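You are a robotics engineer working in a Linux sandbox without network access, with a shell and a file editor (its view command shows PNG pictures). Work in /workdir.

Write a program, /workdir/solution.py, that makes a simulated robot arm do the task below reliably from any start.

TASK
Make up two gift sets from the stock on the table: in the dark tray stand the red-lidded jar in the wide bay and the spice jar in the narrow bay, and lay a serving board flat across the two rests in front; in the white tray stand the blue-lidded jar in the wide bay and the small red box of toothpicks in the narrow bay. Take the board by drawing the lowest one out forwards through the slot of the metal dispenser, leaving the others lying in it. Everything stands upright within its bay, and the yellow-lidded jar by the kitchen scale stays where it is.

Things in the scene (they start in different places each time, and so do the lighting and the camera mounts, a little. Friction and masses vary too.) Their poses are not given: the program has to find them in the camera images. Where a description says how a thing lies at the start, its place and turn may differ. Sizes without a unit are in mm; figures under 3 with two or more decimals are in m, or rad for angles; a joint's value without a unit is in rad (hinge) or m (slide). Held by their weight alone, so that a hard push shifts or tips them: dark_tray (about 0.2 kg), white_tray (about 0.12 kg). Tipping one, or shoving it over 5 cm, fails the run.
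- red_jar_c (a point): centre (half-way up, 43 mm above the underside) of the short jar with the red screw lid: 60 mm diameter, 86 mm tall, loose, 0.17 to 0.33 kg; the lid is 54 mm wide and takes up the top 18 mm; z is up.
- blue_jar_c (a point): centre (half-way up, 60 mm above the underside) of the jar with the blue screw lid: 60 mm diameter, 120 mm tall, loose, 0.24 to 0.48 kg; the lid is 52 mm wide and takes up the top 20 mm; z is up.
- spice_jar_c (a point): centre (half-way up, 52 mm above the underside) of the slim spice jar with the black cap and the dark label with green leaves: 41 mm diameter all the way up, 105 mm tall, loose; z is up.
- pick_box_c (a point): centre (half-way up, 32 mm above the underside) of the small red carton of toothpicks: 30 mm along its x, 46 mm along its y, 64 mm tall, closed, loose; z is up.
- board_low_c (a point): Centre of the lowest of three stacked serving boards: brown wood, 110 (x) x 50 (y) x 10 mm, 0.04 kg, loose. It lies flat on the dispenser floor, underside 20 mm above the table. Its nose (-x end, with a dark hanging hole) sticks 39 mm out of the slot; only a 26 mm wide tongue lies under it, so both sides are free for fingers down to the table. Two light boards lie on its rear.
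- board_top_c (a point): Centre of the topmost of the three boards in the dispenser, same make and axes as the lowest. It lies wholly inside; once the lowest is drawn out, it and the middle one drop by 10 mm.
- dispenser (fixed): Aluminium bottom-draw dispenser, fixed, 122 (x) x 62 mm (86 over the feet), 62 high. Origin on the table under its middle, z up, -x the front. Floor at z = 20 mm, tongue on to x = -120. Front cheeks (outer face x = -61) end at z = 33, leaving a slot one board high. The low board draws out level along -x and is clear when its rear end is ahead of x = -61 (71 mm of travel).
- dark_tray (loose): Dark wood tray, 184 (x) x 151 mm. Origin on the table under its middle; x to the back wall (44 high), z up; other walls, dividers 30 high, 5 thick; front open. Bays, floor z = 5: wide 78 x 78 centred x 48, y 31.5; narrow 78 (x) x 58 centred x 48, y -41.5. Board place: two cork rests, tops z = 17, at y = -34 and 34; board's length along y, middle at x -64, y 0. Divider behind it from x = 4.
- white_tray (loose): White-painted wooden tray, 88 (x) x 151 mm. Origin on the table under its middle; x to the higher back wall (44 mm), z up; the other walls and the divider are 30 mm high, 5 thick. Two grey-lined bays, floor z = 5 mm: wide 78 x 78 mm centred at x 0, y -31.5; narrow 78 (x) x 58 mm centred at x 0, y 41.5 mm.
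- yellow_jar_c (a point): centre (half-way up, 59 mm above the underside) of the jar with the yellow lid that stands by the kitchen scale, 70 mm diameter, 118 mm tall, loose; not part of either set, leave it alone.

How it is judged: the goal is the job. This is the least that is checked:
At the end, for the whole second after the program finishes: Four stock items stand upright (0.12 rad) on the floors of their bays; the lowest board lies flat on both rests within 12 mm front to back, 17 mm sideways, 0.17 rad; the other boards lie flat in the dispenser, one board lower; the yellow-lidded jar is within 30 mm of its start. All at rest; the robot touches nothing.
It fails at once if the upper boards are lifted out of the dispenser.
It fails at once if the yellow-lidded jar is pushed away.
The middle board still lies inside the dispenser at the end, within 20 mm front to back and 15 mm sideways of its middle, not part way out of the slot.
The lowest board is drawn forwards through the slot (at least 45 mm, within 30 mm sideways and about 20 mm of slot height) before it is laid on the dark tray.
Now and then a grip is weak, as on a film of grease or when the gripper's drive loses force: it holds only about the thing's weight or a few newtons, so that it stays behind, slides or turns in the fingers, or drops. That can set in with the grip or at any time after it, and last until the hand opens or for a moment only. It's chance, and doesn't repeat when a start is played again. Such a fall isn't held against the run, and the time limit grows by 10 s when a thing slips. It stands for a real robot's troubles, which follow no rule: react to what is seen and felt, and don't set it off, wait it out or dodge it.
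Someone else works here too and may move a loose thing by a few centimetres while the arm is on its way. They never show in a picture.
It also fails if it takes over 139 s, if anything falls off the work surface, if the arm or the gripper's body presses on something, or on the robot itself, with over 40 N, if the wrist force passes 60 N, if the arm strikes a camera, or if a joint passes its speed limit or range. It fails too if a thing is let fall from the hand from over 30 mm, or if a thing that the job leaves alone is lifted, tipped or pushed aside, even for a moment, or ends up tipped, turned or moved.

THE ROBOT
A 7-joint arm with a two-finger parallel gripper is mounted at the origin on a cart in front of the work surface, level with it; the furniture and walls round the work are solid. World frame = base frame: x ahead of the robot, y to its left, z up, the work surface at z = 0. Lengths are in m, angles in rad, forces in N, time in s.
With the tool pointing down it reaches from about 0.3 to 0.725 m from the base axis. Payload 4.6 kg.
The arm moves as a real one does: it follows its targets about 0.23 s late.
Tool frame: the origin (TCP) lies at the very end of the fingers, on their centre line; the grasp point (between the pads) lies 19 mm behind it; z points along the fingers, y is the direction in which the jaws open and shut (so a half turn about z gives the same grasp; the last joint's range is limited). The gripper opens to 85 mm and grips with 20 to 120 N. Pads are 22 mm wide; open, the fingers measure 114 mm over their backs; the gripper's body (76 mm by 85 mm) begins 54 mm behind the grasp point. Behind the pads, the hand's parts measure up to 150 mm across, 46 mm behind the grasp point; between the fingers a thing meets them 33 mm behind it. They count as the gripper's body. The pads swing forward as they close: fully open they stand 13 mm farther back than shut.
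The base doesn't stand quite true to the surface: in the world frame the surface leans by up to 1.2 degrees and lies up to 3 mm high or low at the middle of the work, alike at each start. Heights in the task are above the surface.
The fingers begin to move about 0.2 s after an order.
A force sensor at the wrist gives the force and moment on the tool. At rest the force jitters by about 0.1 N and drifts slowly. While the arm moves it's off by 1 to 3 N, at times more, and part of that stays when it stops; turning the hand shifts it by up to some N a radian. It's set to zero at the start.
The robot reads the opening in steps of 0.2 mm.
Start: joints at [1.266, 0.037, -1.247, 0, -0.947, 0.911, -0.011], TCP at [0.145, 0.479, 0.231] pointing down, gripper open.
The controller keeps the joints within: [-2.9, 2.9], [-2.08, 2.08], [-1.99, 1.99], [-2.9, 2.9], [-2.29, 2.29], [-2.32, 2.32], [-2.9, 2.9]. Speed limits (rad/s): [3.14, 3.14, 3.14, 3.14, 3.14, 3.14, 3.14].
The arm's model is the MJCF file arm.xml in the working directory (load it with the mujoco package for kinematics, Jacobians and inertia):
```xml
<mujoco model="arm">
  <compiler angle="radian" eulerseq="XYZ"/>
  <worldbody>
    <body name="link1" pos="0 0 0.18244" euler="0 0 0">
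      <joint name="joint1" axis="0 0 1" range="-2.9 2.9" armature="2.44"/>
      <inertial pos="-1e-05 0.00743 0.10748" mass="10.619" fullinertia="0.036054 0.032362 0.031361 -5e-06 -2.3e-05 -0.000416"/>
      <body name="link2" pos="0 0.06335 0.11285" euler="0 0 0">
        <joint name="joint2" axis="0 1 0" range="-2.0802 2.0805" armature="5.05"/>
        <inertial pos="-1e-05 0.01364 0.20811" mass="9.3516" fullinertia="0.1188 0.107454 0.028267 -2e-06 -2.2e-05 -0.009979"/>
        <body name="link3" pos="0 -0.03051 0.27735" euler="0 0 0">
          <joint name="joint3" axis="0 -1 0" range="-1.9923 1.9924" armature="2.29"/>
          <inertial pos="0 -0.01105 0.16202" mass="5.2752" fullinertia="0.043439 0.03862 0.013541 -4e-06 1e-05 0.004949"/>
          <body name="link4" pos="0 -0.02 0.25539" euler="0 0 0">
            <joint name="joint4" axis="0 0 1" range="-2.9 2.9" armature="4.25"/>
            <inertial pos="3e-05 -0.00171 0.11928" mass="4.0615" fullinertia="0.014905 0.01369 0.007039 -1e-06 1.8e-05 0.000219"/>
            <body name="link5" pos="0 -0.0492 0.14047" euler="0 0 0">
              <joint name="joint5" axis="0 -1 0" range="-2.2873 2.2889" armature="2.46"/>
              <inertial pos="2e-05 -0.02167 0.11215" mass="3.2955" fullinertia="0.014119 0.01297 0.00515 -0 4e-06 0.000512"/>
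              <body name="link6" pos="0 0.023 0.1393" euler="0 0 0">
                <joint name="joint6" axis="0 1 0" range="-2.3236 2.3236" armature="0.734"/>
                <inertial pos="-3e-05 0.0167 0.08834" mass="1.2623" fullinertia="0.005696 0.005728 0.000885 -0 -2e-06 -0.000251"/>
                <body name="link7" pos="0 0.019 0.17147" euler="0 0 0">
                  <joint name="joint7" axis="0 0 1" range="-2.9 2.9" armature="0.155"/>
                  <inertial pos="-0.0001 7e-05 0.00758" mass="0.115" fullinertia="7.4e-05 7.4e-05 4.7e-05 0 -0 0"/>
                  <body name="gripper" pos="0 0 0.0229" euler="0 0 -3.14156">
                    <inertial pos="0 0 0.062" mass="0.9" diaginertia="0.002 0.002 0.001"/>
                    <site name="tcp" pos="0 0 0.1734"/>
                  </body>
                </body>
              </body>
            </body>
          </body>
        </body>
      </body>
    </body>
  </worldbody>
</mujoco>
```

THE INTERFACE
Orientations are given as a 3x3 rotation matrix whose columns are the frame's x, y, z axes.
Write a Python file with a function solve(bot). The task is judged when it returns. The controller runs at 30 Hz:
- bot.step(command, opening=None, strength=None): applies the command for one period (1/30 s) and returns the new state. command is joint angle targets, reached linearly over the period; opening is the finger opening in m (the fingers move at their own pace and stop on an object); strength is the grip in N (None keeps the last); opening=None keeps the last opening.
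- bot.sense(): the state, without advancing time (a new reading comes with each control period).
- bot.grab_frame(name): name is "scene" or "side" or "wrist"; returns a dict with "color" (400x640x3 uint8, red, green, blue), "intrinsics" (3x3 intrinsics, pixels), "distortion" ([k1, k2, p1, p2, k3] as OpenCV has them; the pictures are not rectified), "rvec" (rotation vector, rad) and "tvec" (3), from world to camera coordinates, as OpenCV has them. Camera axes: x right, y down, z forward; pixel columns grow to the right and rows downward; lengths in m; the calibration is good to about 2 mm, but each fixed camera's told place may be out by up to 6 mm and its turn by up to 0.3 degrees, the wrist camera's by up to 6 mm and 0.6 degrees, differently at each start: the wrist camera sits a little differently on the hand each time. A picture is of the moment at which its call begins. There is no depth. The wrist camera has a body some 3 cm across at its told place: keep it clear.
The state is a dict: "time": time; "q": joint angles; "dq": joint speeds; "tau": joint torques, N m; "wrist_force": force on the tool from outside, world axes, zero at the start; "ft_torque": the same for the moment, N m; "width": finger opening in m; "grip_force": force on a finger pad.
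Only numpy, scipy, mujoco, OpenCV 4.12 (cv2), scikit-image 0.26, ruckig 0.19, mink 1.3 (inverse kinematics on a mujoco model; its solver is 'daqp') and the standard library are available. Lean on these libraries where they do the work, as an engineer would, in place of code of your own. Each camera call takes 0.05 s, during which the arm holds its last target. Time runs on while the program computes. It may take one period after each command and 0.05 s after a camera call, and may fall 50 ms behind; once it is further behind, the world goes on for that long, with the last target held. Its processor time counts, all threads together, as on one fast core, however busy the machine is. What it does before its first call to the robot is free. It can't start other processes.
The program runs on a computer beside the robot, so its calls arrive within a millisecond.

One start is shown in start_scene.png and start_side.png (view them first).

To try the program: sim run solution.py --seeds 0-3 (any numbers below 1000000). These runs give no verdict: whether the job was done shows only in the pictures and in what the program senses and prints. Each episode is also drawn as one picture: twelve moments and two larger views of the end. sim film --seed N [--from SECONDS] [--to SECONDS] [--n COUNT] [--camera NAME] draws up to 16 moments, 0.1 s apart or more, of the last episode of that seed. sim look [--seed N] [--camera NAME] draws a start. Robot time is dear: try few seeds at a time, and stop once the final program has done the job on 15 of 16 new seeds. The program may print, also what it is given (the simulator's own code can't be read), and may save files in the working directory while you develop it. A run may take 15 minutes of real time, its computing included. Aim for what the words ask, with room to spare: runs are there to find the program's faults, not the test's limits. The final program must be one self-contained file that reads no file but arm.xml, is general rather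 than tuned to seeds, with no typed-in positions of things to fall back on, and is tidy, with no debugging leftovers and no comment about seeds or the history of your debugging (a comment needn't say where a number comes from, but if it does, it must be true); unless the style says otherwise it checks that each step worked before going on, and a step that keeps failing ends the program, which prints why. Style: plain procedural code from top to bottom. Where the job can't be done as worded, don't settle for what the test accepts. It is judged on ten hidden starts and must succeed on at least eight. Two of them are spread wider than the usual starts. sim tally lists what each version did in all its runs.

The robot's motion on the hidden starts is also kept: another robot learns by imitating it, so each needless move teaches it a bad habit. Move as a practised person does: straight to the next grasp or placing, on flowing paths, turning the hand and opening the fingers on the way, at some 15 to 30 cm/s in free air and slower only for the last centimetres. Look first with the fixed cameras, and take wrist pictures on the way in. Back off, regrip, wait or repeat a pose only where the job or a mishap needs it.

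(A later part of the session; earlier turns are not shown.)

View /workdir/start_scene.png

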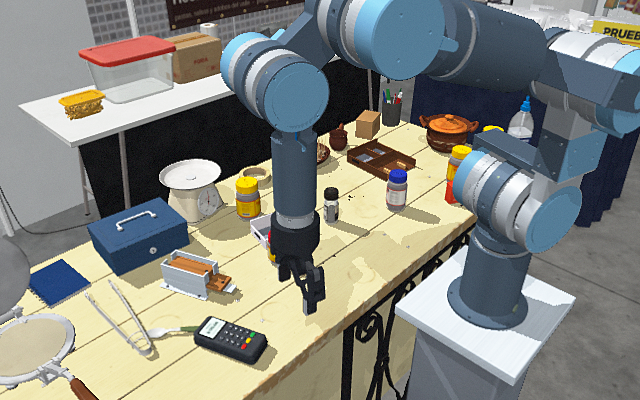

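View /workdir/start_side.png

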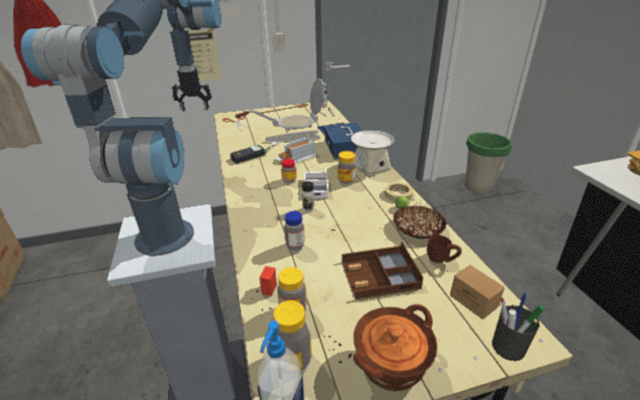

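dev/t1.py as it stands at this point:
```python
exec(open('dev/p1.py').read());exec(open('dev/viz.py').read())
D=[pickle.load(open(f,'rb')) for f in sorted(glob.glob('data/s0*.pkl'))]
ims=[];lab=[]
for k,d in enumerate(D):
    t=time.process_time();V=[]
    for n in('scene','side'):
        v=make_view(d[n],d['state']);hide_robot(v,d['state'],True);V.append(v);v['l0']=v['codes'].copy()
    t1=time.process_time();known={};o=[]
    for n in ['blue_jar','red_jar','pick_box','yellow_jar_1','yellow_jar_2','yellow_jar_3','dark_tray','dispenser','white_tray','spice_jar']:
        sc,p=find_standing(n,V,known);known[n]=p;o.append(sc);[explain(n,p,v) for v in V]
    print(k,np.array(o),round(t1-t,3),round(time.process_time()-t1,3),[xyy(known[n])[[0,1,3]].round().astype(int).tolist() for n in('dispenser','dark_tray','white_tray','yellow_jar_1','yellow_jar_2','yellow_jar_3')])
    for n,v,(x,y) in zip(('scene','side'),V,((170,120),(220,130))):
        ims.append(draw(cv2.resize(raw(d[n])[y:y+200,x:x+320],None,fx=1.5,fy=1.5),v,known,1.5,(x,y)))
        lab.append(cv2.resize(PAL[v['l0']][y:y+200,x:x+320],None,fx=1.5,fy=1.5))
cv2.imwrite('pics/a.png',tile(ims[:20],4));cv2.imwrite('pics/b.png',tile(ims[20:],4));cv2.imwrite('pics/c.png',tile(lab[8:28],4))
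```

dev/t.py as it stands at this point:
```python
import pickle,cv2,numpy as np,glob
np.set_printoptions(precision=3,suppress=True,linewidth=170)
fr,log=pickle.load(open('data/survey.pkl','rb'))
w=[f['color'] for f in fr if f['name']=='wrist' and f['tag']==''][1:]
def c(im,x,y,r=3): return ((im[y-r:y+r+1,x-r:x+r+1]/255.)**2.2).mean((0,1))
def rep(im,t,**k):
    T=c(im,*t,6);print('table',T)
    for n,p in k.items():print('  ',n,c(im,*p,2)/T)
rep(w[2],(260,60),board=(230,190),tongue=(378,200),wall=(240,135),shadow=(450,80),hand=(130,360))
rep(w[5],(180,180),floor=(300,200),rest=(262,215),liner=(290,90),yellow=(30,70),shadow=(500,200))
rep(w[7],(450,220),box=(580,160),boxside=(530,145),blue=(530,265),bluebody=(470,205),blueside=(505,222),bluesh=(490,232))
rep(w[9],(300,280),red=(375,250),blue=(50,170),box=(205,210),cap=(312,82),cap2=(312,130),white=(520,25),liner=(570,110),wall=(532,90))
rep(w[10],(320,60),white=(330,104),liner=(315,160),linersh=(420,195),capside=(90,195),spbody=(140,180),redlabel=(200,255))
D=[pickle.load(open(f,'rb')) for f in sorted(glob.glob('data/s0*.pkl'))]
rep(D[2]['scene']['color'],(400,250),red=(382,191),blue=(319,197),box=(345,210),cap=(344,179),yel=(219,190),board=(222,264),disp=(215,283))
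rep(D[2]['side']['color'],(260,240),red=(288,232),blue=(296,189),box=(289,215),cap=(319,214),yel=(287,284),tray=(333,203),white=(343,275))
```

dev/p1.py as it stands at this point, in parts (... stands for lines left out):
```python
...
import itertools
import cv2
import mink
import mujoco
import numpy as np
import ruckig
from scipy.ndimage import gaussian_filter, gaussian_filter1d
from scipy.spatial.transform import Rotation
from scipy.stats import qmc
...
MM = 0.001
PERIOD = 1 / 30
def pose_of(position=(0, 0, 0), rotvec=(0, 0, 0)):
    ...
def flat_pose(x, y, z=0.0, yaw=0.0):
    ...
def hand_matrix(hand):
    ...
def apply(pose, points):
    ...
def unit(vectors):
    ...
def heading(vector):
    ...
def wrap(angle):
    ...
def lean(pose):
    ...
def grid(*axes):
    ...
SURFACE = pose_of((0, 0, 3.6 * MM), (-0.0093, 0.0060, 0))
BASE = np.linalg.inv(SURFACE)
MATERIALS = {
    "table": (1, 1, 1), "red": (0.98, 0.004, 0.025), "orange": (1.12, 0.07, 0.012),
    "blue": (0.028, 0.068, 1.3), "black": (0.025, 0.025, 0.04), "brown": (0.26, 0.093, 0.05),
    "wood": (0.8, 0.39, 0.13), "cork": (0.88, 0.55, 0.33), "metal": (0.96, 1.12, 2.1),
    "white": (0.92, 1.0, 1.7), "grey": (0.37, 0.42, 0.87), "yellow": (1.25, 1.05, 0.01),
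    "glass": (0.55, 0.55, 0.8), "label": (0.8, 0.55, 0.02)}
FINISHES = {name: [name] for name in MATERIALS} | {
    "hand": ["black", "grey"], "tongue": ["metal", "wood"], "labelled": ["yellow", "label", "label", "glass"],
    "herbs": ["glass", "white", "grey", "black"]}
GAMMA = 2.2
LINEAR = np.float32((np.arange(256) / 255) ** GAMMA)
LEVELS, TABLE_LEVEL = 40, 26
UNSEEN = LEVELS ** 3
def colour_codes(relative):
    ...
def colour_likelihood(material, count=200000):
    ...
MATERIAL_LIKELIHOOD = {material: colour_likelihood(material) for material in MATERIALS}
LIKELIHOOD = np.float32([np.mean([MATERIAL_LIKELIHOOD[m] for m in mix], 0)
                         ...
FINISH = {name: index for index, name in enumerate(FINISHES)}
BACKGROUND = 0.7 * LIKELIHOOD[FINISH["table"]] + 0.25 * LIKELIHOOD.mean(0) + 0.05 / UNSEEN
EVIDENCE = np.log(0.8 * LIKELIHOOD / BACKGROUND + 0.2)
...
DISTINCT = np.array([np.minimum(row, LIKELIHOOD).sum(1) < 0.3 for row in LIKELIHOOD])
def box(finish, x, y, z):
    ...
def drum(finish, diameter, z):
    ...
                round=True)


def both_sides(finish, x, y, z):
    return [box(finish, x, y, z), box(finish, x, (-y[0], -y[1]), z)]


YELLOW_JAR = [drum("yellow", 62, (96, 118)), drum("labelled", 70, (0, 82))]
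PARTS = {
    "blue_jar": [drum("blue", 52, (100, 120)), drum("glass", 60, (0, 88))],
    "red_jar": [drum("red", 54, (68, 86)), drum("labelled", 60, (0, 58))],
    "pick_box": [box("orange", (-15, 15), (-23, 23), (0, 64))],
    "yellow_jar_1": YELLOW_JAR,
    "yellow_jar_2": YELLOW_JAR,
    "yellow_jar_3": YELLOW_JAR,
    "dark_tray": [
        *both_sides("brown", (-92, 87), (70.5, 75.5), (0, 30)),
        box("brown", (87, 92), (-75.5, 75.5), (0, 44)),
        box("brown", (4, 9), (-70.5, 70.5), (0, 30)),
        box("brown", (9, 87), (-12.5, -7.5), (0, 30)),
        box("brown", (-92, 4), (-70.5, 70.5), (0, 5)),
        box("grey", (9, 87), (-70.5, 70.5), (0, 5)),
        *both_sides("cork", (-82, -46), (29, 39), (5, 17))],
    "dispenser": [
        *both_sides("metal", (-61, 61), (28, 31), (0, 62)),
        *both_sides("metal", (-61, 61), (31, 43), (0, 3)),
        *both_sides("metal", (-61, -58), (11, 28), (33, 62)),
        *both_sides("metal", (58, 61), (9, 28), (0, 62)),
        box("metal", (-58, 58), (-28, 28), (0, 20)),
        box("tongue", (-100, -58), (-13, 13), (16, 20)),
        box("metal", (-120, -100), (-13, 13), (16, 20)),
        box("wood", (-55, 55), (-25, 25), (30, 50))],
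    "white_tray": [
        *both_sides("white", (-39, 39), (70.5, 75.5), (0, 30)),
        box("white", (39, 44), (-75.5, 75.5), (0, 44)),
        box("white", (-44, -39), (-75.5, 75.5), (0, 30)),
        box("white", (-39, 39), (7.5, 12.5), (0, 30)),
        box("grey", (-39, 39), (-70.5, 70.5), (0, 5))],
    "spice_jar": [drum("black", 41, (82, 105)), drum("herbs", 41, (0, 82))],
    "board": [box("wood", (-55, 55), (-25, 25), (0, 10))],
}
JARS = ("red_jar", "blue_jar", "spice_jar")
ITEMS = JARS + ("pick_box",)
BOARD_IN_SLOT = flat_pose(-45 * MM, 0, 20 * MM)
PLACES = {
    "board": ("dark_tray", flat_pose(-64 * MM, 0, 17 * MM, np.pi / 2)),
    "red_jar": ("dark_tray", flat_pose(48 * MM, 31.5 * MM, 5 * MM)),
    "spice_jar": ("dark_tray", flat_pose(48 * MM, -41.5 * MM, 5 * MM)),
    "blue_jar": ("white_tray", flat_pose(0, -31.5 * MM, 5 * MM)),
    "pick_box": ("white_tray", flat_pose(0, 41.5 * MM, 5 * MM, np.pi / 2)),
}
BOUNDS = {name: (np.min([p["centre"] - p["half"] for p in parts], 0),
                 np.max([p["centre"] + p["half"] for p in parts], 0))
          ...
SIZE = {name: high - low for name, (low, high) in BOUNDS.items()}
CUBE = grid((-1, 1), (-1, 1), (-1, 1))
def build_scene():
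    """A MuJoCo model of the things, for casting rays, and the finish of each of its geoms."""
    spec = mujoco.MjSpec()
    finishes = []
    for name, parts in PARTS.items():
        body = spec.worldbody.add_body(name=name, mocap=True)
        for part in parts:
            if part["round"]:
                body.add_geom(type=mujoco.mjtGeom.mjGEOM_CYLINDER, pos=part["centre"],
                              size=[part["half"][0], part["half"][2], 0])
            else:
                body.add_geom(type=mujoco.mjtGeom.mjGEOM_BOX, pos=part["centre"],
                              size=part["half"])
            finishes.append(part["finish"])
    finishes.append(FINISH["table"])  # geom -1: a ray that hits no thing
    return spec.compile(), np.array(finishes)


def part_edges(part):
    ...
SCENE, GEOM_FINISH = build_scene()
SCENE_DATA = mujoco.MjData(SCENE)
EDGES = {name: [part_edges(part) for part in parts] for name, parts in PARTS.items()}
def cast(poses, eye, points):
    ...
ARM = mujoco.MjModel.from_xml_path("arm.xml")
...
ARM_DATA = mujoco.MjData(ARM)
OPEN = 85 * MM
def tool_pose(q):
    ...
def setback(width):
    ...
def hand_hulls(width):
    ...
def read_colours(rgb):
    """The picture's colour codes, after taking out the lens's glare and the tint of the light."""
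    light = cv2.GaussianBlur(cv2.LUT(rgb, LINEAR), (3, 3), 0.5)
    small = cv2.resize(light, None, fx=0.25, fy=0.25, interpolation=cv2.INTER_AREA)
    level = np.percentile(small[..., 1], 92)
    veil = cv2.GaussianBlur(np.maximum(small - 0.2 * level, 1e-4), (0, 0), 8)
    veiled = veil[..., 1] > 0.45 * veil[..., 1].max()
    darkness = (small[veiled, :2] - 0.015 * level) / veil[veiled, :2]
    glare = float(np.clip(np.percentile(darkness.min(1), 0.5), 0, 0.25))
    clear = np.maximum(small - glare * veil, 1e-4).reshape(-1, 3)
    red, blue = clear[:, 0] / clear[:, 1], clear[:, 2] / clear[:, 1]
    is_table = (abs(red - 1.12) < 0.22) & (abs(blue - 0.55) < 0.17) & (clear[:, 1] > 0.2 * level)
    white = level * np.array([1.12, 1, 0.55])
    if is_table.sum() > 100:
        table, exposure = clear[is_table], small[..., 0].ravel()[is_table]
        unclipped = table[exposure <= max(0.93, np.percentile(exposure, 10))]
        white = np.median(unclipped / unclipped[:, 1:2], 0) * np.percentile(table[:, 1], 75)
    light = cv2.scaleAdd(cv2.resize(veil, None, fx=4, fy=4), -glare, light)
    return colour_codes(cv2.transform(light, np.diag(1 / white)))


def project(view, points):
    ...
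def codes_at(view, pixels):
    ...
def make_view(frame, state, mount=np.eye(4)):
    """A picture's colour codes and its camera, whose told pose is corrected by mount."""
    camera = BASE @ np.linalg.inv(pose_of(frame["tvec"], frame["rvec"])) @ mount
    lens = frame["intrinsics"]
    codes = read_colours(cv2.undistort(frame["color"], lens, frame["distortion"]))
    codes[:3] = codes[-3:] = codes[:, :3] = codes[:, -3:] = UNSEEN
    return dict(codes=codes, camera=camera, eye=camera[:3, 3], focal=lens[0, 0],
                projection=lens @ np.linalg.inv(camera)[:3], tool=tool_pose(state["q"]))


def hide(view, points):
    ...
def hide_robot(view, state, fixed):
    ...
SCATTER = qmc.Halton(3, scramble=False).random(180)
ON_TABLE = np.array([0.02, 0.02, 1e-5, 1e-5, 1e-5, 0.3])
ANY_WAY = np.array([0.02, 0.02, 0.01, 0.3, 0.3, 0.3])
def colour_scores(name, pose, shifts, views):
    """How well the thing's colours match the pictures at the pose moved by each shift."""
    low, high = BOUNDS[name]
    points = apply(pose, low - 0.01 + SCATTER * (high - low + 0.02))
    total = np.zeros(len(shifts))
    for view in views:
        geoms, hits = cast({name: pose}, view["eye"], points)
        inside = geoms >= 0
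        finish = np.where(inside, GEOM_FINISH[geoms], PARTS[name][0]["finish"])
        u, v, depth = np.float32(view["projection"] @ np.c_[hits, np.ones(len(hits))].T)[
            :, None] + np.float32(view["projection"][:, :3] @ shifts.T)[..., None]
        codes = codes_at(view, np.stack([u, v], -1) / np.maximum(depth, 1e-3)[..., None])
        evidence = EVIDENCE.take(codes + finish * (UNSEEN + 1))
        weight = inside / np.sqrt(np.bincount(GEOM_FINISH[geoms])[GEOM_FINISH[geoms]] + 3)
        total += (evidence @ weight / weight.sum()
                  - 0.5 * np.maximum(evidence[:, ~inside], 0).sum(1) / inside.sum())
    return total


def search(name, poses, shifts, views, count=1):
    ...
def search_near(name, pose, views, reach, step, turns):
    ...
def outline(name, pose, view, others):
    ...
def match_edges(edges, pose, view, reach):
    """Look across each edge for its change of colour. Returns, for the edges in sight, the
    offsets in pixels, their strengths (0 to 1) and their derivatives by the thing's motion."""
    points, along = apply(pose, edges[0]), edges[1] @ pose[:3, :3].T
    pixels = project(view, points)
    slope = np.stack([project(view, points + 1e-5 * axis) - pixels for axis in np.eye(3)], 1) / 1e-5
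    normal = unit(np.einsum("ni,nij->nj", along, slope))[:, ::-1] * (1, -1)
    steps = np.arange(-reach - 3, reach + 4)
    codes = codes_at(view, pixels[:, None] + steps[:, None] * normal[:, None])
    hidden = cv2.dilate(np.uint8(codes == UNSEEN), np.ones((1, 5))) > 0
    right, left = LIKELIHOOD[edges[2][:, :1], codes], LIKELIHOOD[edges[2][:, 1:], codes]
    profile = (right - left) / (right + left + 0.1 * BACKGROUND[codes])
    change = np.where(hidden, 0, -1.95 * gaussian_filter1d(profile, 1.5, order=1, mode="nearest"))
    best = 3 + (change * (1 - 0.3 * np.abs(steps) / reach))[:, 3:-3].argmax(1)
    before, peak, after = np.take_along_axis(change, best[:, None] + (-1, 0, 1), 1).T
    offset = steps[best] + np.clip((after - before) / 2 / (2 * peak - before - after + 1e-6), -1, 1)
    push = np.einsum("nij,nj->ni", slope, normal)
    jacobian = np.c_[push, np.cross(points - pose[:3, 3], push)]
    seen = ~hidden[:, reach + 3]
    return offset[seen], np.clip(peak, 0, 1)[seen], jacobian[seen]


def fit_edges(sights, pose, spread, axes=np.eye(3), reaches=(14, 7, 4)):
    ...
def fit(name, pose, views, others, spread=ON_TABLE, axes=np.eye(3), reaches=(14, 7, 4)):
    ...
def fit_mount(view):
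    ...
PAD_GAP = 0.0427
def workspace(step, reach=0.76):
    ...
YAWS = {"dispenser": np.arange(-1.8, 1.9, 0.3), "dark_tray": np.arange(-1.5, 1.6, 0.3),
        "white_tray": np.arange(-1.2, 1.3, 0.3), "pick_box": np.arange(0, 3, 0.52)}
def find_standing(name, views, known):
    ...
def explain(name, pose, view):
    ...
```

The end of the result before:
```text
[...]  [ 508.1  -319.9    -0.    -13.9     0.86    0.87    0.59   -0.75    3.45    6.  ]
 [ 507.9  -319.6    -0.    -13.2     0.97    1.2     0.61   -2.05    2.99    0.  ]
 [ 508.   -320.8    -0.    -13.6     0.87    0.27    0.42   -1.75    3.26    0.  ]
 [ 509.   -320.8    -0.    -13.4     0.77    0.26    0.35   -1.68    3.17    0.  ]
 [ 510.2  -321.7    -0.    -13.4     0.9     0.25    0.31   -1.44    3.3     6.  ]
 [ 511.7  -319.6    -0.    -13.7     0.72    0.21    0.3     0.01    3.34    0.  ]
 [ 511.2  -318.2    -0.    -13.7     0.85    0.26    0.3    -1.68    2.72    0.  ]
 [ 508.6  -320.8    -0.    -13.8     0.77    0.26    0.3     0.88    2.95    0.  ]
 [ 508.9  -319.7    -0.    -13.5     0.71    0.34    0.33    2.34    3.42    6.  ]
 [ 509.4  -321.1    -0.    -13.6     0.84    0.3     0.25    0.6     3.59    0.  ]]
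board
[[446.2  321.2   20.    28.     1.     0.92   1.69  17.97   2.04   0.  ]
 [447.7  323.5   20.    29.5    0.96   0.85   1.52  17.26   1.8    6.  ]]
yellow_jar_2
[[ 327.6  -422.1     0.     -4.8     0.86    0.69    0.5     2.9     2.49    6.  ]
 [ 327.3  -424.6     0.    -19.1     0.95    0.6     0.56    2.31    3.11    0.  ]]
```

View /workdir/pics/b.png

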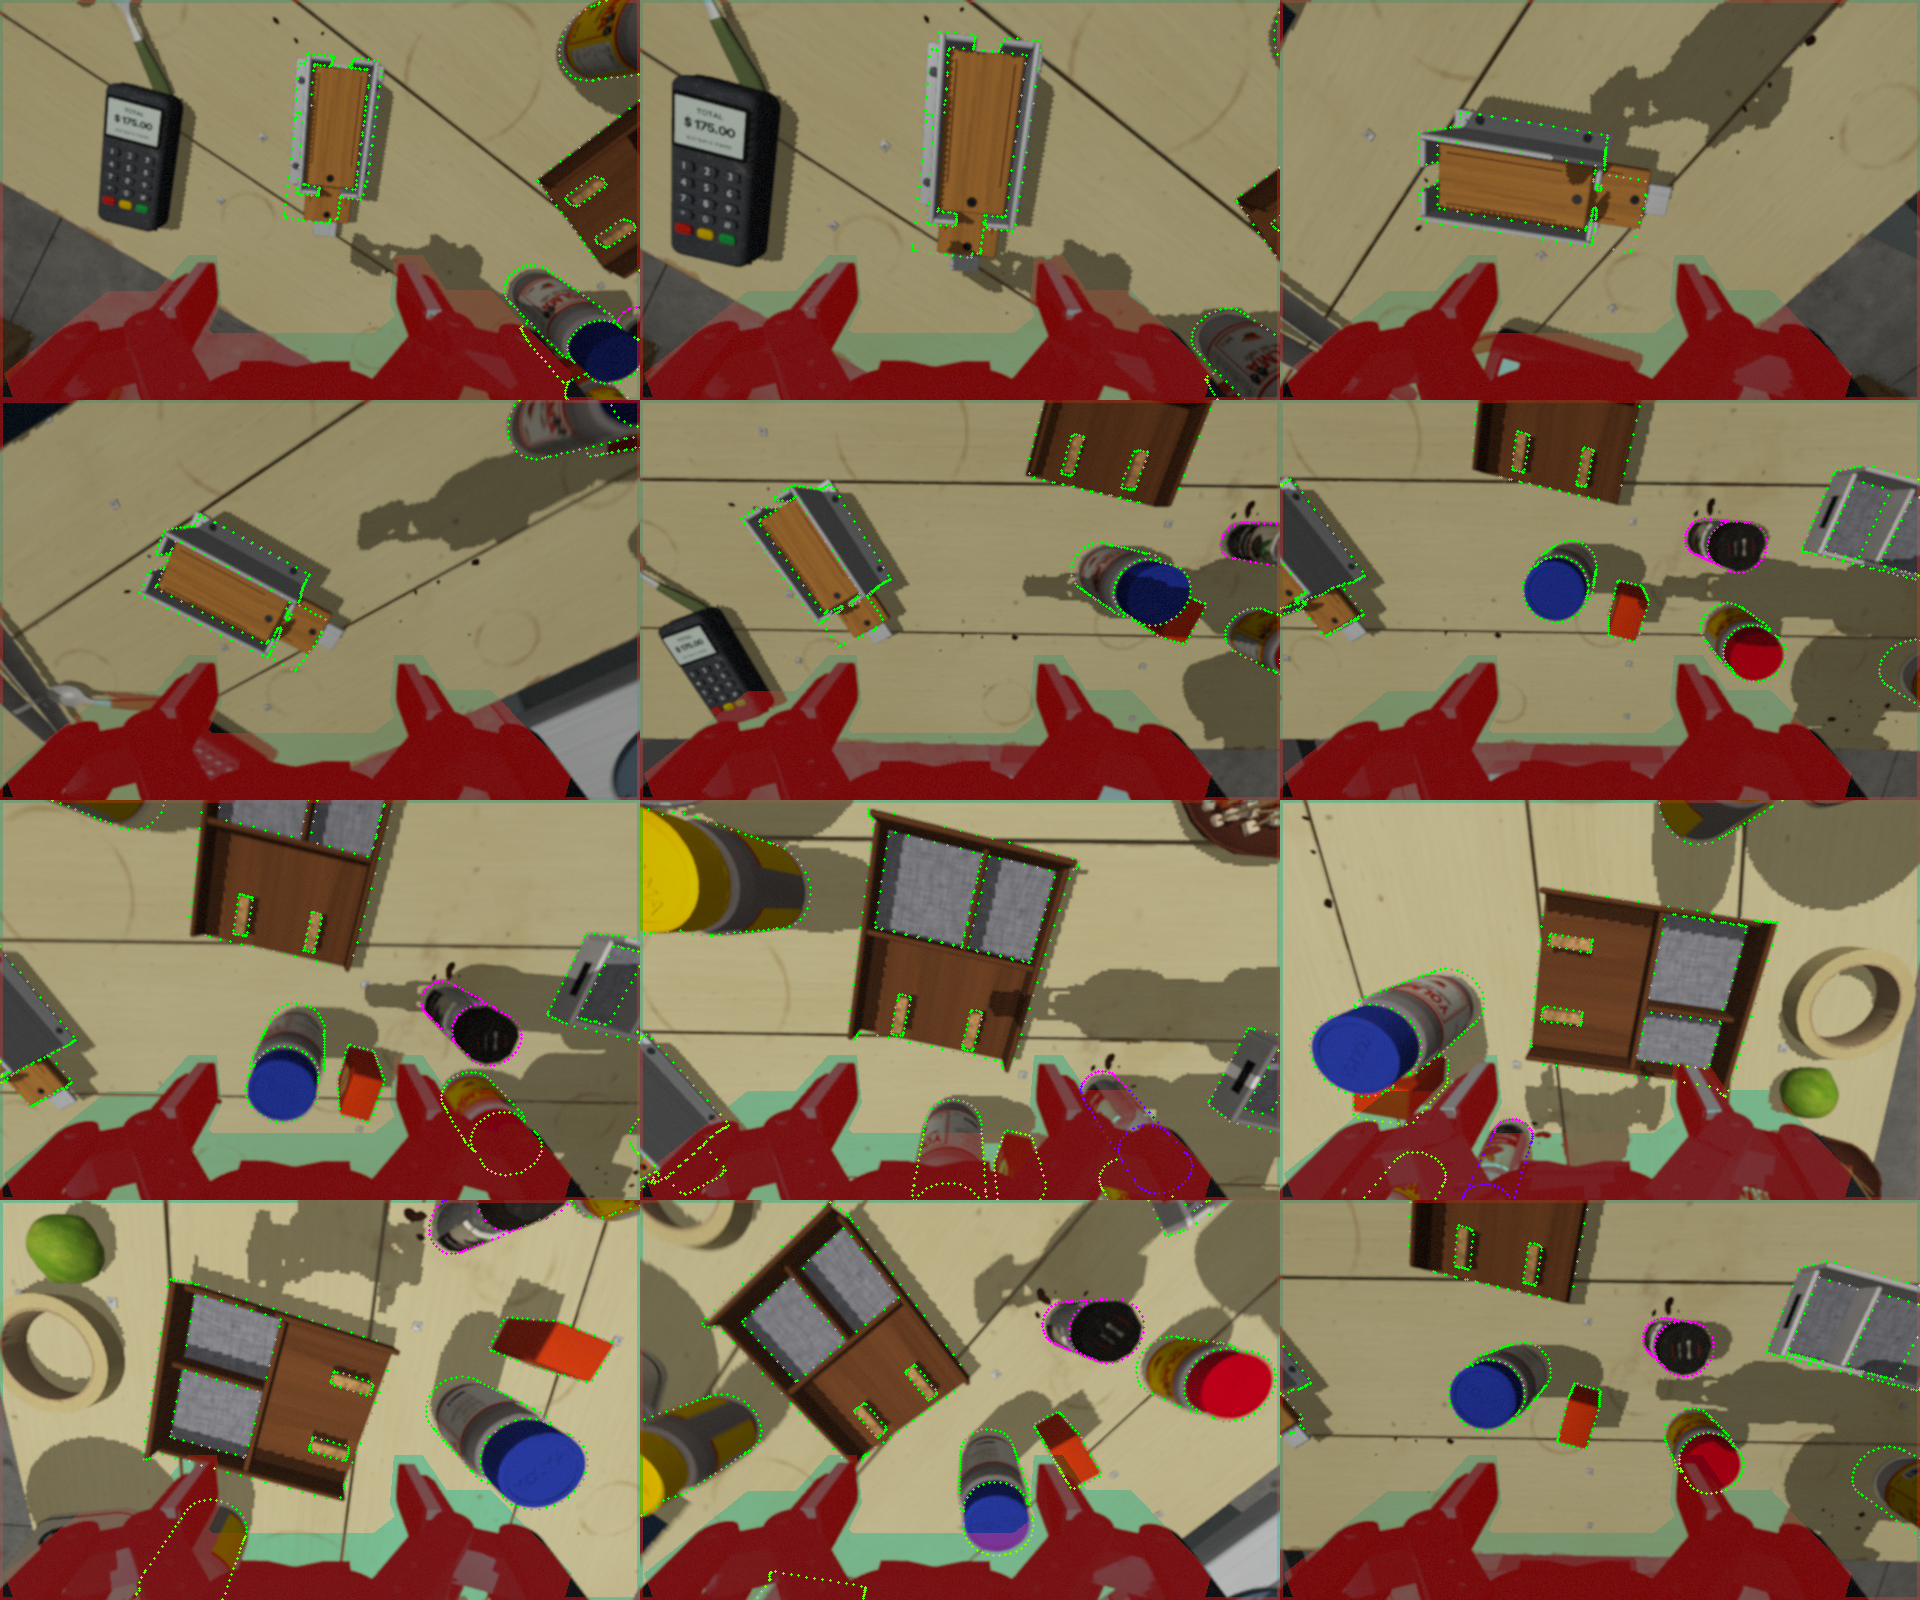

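```bash
cd /workdir; cat > dev/ba.py <<'E'
exec(open('dev/p1.py').read());exec(open('dev/viz.py').read())
from scipy.optimize import least_squares
fr,log=pickle.load(open('data/survey.pkl','rb'))
W=[f for f in fr if f['name']=='wrist' and f['state']['width']>.08][1:]
# small dark / grey specks on the table as landmarks
obs=[]
for i,f in enumerate(W):
    v=make_view(f,f['state']);hide_robot(v,f['state'],False);im=raw(f).astype('f4')
    nt=np.uint8((EVIDENCE[0][v['codes']]<-.5)|(v['codes']==UNSEEN))
    n,l,st,c=cv2.connectedComponentsWithStats(nt)
    for k in range(1,n):
        if 12<st[k,4]<200 and max(st[k,2:4])<22 and st[k,4]>.45*st[k,2]*st[k,3]:
            d=v['camera'][:3,:3]@np.linalg.inv(f['intrinsics'])@np.r_[c[k],1];P=v['eye']-d*v['eye'][2]/d[2]
            obs.append((i,c[k],P,v['camera'],f['intrinsics'],f['tag']))
def back(x):
    m=pose_of(x[:3]*1e-3,np.radians(x[3:6]));o=[]
    for i,c,P,C,K,tag in obs:
        C=C@m;d=C[:3,:3]@np.linalg.inv(K)@np.r_[c,1];o.append(C[:3,3]-d*(C[2,3]-.0003)/d[2])
    return np.array(o)[:,:2]*1e3
x=np.array([-3,-5,-.7,0,0,0.]);mov=np.array([o[5]!='' for o in obs])
for th in (6,4,3,2.5):
    P=back(x);Dm=np.linalg.norm(P[:,None]-P,axis=2);ii=np.array([o[0] for o in obs])
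    a,b=np.nonzero(np.triu((Dm<th)&(ii[:,None]!=ii)));st=~mov[a]&~mov[b]
    def r(x):P=back(x);return (P[a[st]]-P[b[st]]).ravel()
    s=least_squares(r,x,loss='cauchy',f_scale=.7);x=s.x;print(x,st.sum(),np.median(abs(s.fun)),np.sqrt(np.diag(np.linalg.inv(s.jac.T@s.jac)))*.5)
P=back(x)
for i in set(ii[mov]):
    e=[P[p]-P[q] for p,q in zip(np.r_[a,b],np.r_[b,a]) if ii[p]==i and not mov[q]];print('moving',i,np.median(e,0),len(e))
np.save('data/mount2.npy',pose_of(x[:3]*1e-3,np.radians(x[3:6])))
# multiRay check
pose=flat_pose(.5,0);eye=np.array([.45,0.02,.26]);pts=apply(pose,np.random.rand(2000,3)*(.2,.16,.04)-(.1,.08,0))
for nm in('dark_tray','dispenser'):
    g,h=cast({nm:pose},eye,pts);gi=np.zeros(1,'i4');g2=[];t=time.time()
    for p in unit(pts-eye): mujoco.mj_ray(SCENE,SCENE_DATA,eye,p,None,True,-1,gi);g2.append(gi[0])
    print((g!=g2).mean(),time.time()-t)
print([ (a,b) for a in FINISH for b in FINISH if a<b and not DISTINCT[FINISH[a],FINISH[b]]])
E
python dev/ba.py
```

```text
[-3.552 -3.084 -2.125  0.145  0.004 -0.687] 105 0.2039245586773859 [0.184 0.221 0.121 0.034 0.025 0.017]
[-3.521 -3.104 -2.214  0.144 -0.005 -0.694] 112 0.20791473007963646 [0.174 0.212 0.108 0.033 0.023 0.015]
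[-3.521 -3.104 -2.214  0.144 -0.005 -0.694] 112 0.20791473007963646 [0.174 0.212 0.108 0.033 0.023 0.015]
[-3.521 -3.104 -2.214  0.144 -0.005 -0.694] 112 0.20791473007963646 [0.174 0.212 0.108 0.033 0.023 0.015]
moving 3 [-0.619 -0.833] 15
moving 6 [ 0.528 -0.09 ] 17
moving 10 [ 0.033 -0.568] 17
moving 13 [ 0.178 -0.014] 30
moving 17 [-0.144 -0.441] 10
0.0095 0.004046916961669922
0.001 0.003904104232788086
[('black', 'hand'), ('metal', 'white'), ('metal', 'tongue'), ('grey', 'metal'), ('grey', 'hand'), ('grey', 'herbs'), ('glass', 'herbs'), ('label', 'labelled'), ('hand', 'herbs'), ('tongue', 'wood'), ('labelled', 'yellow'), ('herbs', 'metal'), ('herbs', 'white')]
```

```bash
cd /workdir; python - <<'E'
s=open('dev/p1.py').read()
def sub(a,b,new):
    global s
    i=s.index(a);j=s.index(b,i);s=s[:i]+new+s[j:]
s=s.replace("total += (evidence @ weight / weight.sum()","total += ((evidence * np.float32(weight / weight.sum())).sum(1)")
s=s.replace('''    """The picture's colour codes, after taking out the lens's glare and the tint of the light."""''','''    """Linear RGB relative to the lit table, with the lens's glare taken out."""''')
s=s.replace("return colour_codes(cv2.transform(light, np.diag(1 / white)))","return cv2.transform(light, np.diag(1 / white))")
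s=s.replace('''    codes = read_colours(cv2.undistort(frame["color"], lens, frame["distortion"]))''','''    colours = read_colours(cv2.undistort(frame["color"], lens, frame["distortion"]))
    codes = colour_codes(colours)''').replace("dict(codes=codes,","dict(colours=colours, codes=codes,")
sub("    before, peak, after","    push =",'''    peak = change[np.arange(len(best)), best]
    offset = steps[best].astype(float)
    if reach <= 7 and len(offset):
        near = offset[:, None] + np.arange(-4, 5)
        spots = np.float32(pixels[:, None] + near[..., None] * normal[:, None])
        rise = np.diff(cv2.remap(view["colours"], spots, None, cv2.INTER_LINEAR).clip(0) ** EXPO, axis=1)
        rise = np.maximum(np.einsum("nkc,nc->nk", rise, rise[:, 1:-1].sum(1)), 0) ** 2 + 1e-12
        offset = (rise * (near[:, 1:] - 0.5)).sum(1) / rise.sum(1)
''')
s+="\nEXPO=1\n"
open('dev/p1.py','w').write(s)
E
cat > dev/t3.py <<'E'
exec(open('dev/p1.py').read());exec(open('dev/viz.py').read())
fr,log=pickle.load(open('data/survey.pkl','rb'));mount=np.load('data/mount2.npy')
W=[f for f in fr if f['name']=='wrist' and f['state']['width']>.08][1:]
K=dict(blue_jar=(462,31,0),red_jar=(388,-160,0),pick_box=(421,-34,73),dark_tray=(639,31,-12.7),dispenser=(480,346,29.3),white_tray=(509,-320,-13.6),spice_jar=(498,-122,0),yellow_jar_2=(327,-423,0),yellow_jar_1=(697,189,0))
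known={n:flat_pose(x*MM,y*MM,0,np.radians(a)) for n,(x,y,a) in K.items()};known['board']=known['dispenser']@BOARD_IN_SLOT
V=[]
for f in W:
    v=make_view(f,f['state'],mount);hide_robot(v,f['state'],False);V.append(v)
for EXPO in (1,.45):
  res={}
  for i,v in enumerate(V):
    for n in known:
        if n=='red_jar' and i>11: continue
        sp=ON_TABLE.copy();sp[2]=.01
        p,s,u=fit(n,known[n],[v],known)
        if s>.4 and u[:2].max()<.001+.001*(n=='board'):
            pz=fit(n,p,[v],known,sp)[0];res.setdefault(n,[]).append(np.r_[xyy(p),s,pz[2,3]*1e3])
  for n in res:print(EXPO,n,len(res[n]),np.median(res[n],0).round(2),np.std(res[n],0).round(2))
e=outline('dark_tray',known['dark_tray'],V[7],known);print(len(e[0]))
ims=[draw(cv2.resize(raw(W[i]),None,fx=1.5,fy=1.5),V[i],known,1.5) for i in (2,7,12,9)]
cv2.imwrite('pics/b.png',tile(ims,2))
E
python dev/t3.py
```

View /workdir/pics/b.png

```text
1 dark_tray 12 [637.8   33.85   0.   -11.9    0.78  -1.57] [0.48 0.36 0.   0.18 0.1  1.51]
1 dispenser 7 [477.8  347.6    0.    30.1    0.66  -1.48] [0.32 0.8  0.   0.41 0.04 4.31]
1 yellow_jar_1 4 [695.9  191.9    0.     0.75   0.71   5.37] [1.73 5.88 0.   6.31 0.07 4.88]
1 board 7 [439.6  326.    20.    30.7    0.95  16.84] [0.48 0.81 0.   1.19 0.02 2.13]
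1 blue_jar 11 [461.2   31.7    0.     0.3    0.79  -4.77] [0.89 1.77 0.   2.7  0.07 1.1 ]
1 pick_box 8 [419.85 -33.6    0.    74.7    0.99  -4.91] [0.58 0.61 0.   1.56 0.02 1.6 ]
1 spice_jar 10 [ 498.25 -120.8     0.      0.35    0.86   -3.51] [0.6  1.26 0.   1.56 0.06 1.73]
1 red_jar 3 [ 389.  -159.6    0.     0.     0.8   -6.8] [0.45 0.77 0.   0.05 0.04 0.74]
1 white_tray 10 [ 510.5  -318.45    0.    -12.65    0.78   -2.68] [0.91 0.48 0.   0.33 0.11 1.74]
1 yellow_jar_2 3 [ 329.7  -424.7     0.     -1.9     0.67   -0.64] [0.66 2.13 0.   3.54 0.11 1.57]
0.45 dark_tray 12 [637.95  33.95   0.   -11.9    0.79  -2.66] [0.49 0.43 0.   0.21 0.1  1.64]
0.45 dispenser 7 [477.9  347.5    0.    30.1    0.68  -1.21] [0.2  0.68 0.   0.47 0.04 4.12]
0.45 yellow_jar_1 4 [696.15 192.45   0.     2.15   0.69   4.65] [1.77 6.17 0.   4.5  0.04 3.76]
0.45 board 7 [439.8  325.6   20.    30.3    0.97  14.64] [0.55 0.77 0.   0.97 0.05 2.3 ]
0.45 blue_jar 10 [461.    32.2    0.     0.1    0.71  -7.45] [0.91 2.06 0.   6.07 0.09 1.58]
0.45 pick_box 8 [419.4  -33.55   0.    73.9    0.88 -10.57] [1.01 0.62 0.   3.75 0.06 2.23]
0.45 red_jar 3 [ 388.1  -160.1     0.     -0.6     0.57  -13.62] [0.37 0.83 0.   2.93 0.02 1.75]
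0.45 white_tray 10 [ 510.55 -318.7     0.    -12.75    0.82   -2.74] [0.72 0.55 0.   0.29 0.1  1.68]
0.45 spice_jar 9 [ 498.1  -121.2     0.      2.2     0.73   -8.74] [0.43 0.61 0.   2.6  0.08 1.35]
0.45 yellow_jar_2 3 [ 328.9  -424.4     0.     -1.      0.78   -3.31] [0.17 2.01 0.   2.58 0.08 1.07]
221
```

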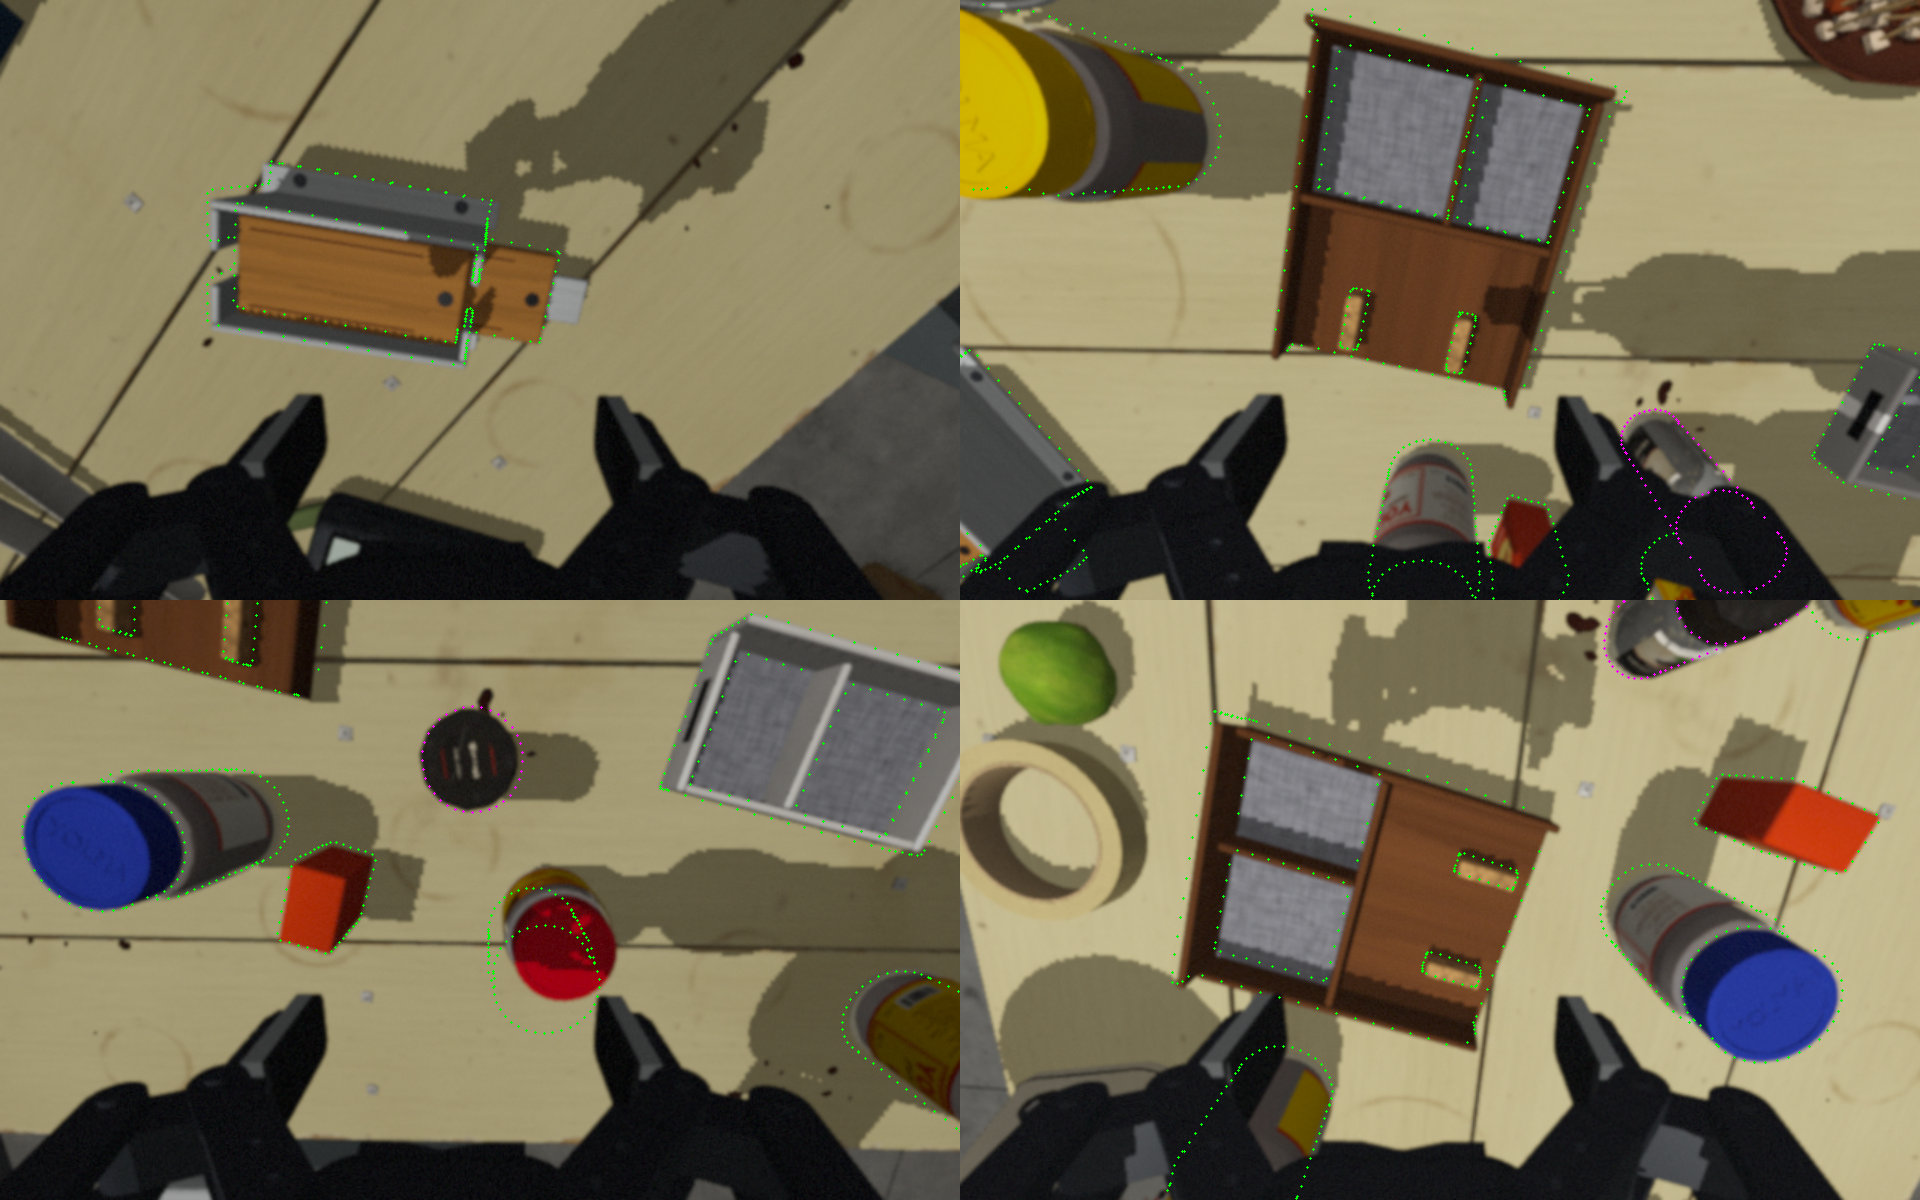

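```bash
cd /workdir; sed -i 's/drum("glass", 60, (0, 88))/drum("glass", 60, (4, 88))/; s/drum("labelled", 60, (0, 58))/drum("labelled", 60, (4, 58))/; s/drum("labelled", 70, (0, 82))/drum("labelled", 70, (4, 82))/' dev/p1.py; sed -i 's/for EXPO in (1,.45)/for EXPO in (1,1.4,1.8)/' dev/t3.py; cat >> dev/t3.py <<'E'
v=V[2];P=apply(known['dispenser'],np.array([[-.11,0,.02],[-.119,.012,.02],[-.08,0,.02]]));print(cast(known,v['eye'],P)[0],SCENE.body('dispenser').geomadr)
gi=np.zeros(1,'i4')
for p in P: mujoco.mj_ray(SCENE,SCENE_DATA,v['eye'],unit(p-v['eye']),None,True,-1,gi);print(gi)
E
python dev/t3.py
```

```text
1 blue_jar 12 [461.35  31.75   0.     0.1    0.78  -4.98] [0.73 1.12 0.   2.75 0.07 0.82]
1 dark_tray 12 [637.8   33.85   0.   -11.9    0.78  -1.57] [0.48 0.36 0.   0.18 0.1  1.51]
1 dispenser 7 [477.8  347.6    0.    30.1    0.66  -1.48] [0.32 0.8  0.   0.41 0.04 4.31]
1 yellow_jar_1 4 [694.3  190.5    0.     1.05   0.76   4.46] [1.44 4.08 0.   4.92 0.03 4.82]
1 board 7 [439.6  326.    20.    30.7    0.95  16.84] [0.48 0.81 0.   1.19 0.02 2.13]
1 pick_box 8 [419.85 -33.6    0.    74.7    0.99  -4.91] [0.58 0.61 0.   1.56 0.02 1.6 ]
1 spice_jar 10 [ 498.25 -120.8     0.      0.4     0.86   -3.51] [0.6  1.26 0.   1.57 0.06 1.73]
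1 red_jar 3 [ 388.9  -159.6     0.     -0.2     0.89   -6.83] [0.25 0.79 0.   0.26 0.08 0.58]
1 white_tray 10 [ 510.5  -318.45    0.    -12.65    0.78   -2.68] [0.91 0.48 0.   0.33 0.11 1.74]
1 yellow_jar_2 2 [ 329.8  -422.8     0.     -7.55    0.77    0.27] [1.1  1.9  0.   0.35 0.11 2.96]
1.4 blue_jar 12 [461.4   31.65   0.     0.     0.78  -3.51] [0.76 1.11 0.   2.26 0.06 0.96]
1.4 dark_tray 12 [637.6   33.9    0.   -11.9    0.74  -1.26] [0.53 0.39 0.   0.18 0.1  1.49]
1.4 dispenser 7 [477.8  347.8    0.    30.1    0.66  -1.52] [0.39 0.76 0.   0.42 0.05 4.  ]
1.4 yellow_jar_1 4 [694.05 190.4    0.     0.95   0.73   4.55] [1.48 3.97 0.   5.89 0.06 4.84]
1.4 board 7 [439.4  326.    20.    30.7    0.95  17.96] [0.47 1.02 0.   1.39 0.04 1.81]
1.4 pick_box 8 [419.85 -33.6    0.    74.85   0.98  -2.71] [0.48 0.62 0.   0.97 0.02 1.51]
1.4 spice_jar 10 [ 498.2  -120.7     0.      0.05    0.88   -0.99] [0.6  1.2  0.   2.16 0.07 2.17]
1.4 red_jar 3 [ 389.   -159.4     0.     -1.1     0.89   -4.26] [0.28 0.77 0.   1.13 0.01 0.55]
1.4 white_tray 10 [ 510.55 -318.3     0.    -12.65    0.78   -2.81] [1.01 0.46 0.   0.38 0.12 1.89]
1.4 yellow_jar_2 3 [ 331.6  -420.5     0.     -6.      0.7     1.62] [1.53 2.16 0.   5.82 0.06 3.04]
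1.8 blue_jar 12 [461.5   31.6    0.     0.1    0.79  -2.68] [0.74 1.14 0.   3.47 0.05 1.55]
1.8 dark_tray 12 [637.4   33.9    0.   -12.     0.72  -0.69] [0.56 0.46 0.   0.19 0.11 1.54]
1.8 dispenser 7 [477.7  347.9    0.    30.     0.63  -1.45] [0.45 0.75 0.   0.36 0.04 3.6 ]
1.8 yellow_jar_1 4 [693.9  190.35   0.     0.45   0.73   4.98] [1.44 3.79 0.   6.97 0.03 4.63]
1.8 board 7 [439.1  326.    20.    30.7    0.95  19.17] [0.45 1.21 0.   1.51 0.05 0.81]
1.8 pick_box 8 [419.8  -33.65   0.    75.05   0.97  -0.75] [0.52 0.6  0.   0.76 0.02 1.37]
1.8 spice_jar 10 [ 498.25 -120.65    0.     -0.05    0.88    0.52] [0.58 1.16 0.   3.28 0.08 2.56]
1.8 red_jar 3 [ 389.2  -159.4     0.     -2.      0.87   -2.73] [0.39 0.73 0.   1.67 0.02 0.83]
1.8 white_tray 10 [ 510.5  -318.15    0.    -12.65    0.74   -2.9 ] [1.07 0.43 0.   0.39 0.13 2.1 ]
1.8 yellow_jar_2 3 [ 330.4  -423.9     0.     -2.7     0.77   -1.1 ] [1.15 1.82 0.   5.41 0.04 3.51]
221
[-1 -1 40] [20]
[30]
[30]
[40]
```

```bash
cd /workdir; sed -i 's/^EXPO=1/EXPO=1.8/; s/add_body(name=name, mocap=True)/add_body(name=name, mocap=True, explicitinertial=True, mass=1, inertia=(1, 1, 1), ipos=(0, 0, 0))/' dev/p1.py; sed -i 's/for EXPO in (1,1.4,1.8)/for EXPO in (1.8,)/' dev/t3.py; python dev/t3.py; python dev/ba.py | tail -3 | cut -c1-80
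cat > dev/t4.py <<'E'
exec(open('dev/p1.py').read());exec(open('dev/viz.py').read())
fr,log=pickle.load(open('data/survey.pkl','rb'));mount=np.load('data/mount2.npy')
W=[f for f in fr if f['name']=='wrist' and f['state']['width']>.08][1:]
im=np.median([raw(f) for f in W],0).astype('u1');v=make_view(W[0],W[0]['state'],mount)
big=cv2.resize(im[250:350,170:250],None,fx=9,fy=9,interpolation=cv2.INTER_CUBIC),cv2.resize(im[250:350,370:450],None,fx=9,fy=9,interpolation=cv2.INTER_CUBIC)
for b,s,o in zip(big,(-1,1),((170,250),(370,250))):
    b[:]=255*(b/255.)**.6
    c=np.array([(0.011,.0427+.007,-.013),(.011,.0427,-.013),(-.011,.0427,-.013),(-.011,.0427,-.035)])*(1,s,1)
    cv2.polylines(b,[np.int32((project(v,apply(v['tool'],c))-o+.5)*9)],False,(0,255,0))
cv2.imwrite('pics/b.png',np.hstack(big))
E
python dev/t4.py
```

View /workdir/pics/b.png

```text
1.8 blue_jar 12 [461.5   31.6    0.     0.1    0.79  -2.68] [0.74 1.14 0.   3.47 0.05 1.55]
1.8 dark_tray 12 [637.4   33.8    0.   -11.95   0.78  -0.51] [0.59 0.45 0.   0.15 0.08 1.26]
1.8 dispenser 7 [477.9  348.     0.    30.     0.69  -2.31] [0.46 0.84 0.   0.55 0.03 3.62]
1.8 yellow_jar_1 4 [693.9  190.35   0.     0.45   0.73   4.98] [1.44 3.79 0.   6.97 0.03 4.63]
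1.8 board 7 [439.   325.7   20.    30.4    0.94  19.12] [0.46 1.22 0.   1.43 0.05 0.68]
1.8 pick_box 8 [419.8  -33.65   0.    75.05   0.97  -0.75] [0.52 0.6  0.   0.76 0.02 1.37]
1.8 spice_jar 10 [ 498.25 -120.65    0.     -0.05    0.88    0.52] [0.58 1.16 0.   3.28 0.08 2.56]
1.8 red_jar 3 [ 389.2  -159.4     0.     -2.      0.87   -2.73] [0.39 0.73 0.   1.67 0.02 0.83]
1.8 white_tray 10 [ 510.5  -318.15    0.    -12.65    0.74   -2.96] [1.02 0.43 0.   0.36 0.12 1.94]
1.8 yellow_jar_2 3 [ 330.4  -423.9     0.     -2.7     0.77   -1.1 ] [1.15 1.82 0.   5.41 0.04 3.51]
231
[30 30 40] [20]
[30]
[30]
[40]
0.0 0.004853010177612305
0.0 0.0035004615783691406
[('black', 'hand'), ('metal', 'white'), ('metal', 'tongue'), ('grey', 'metal'),
```

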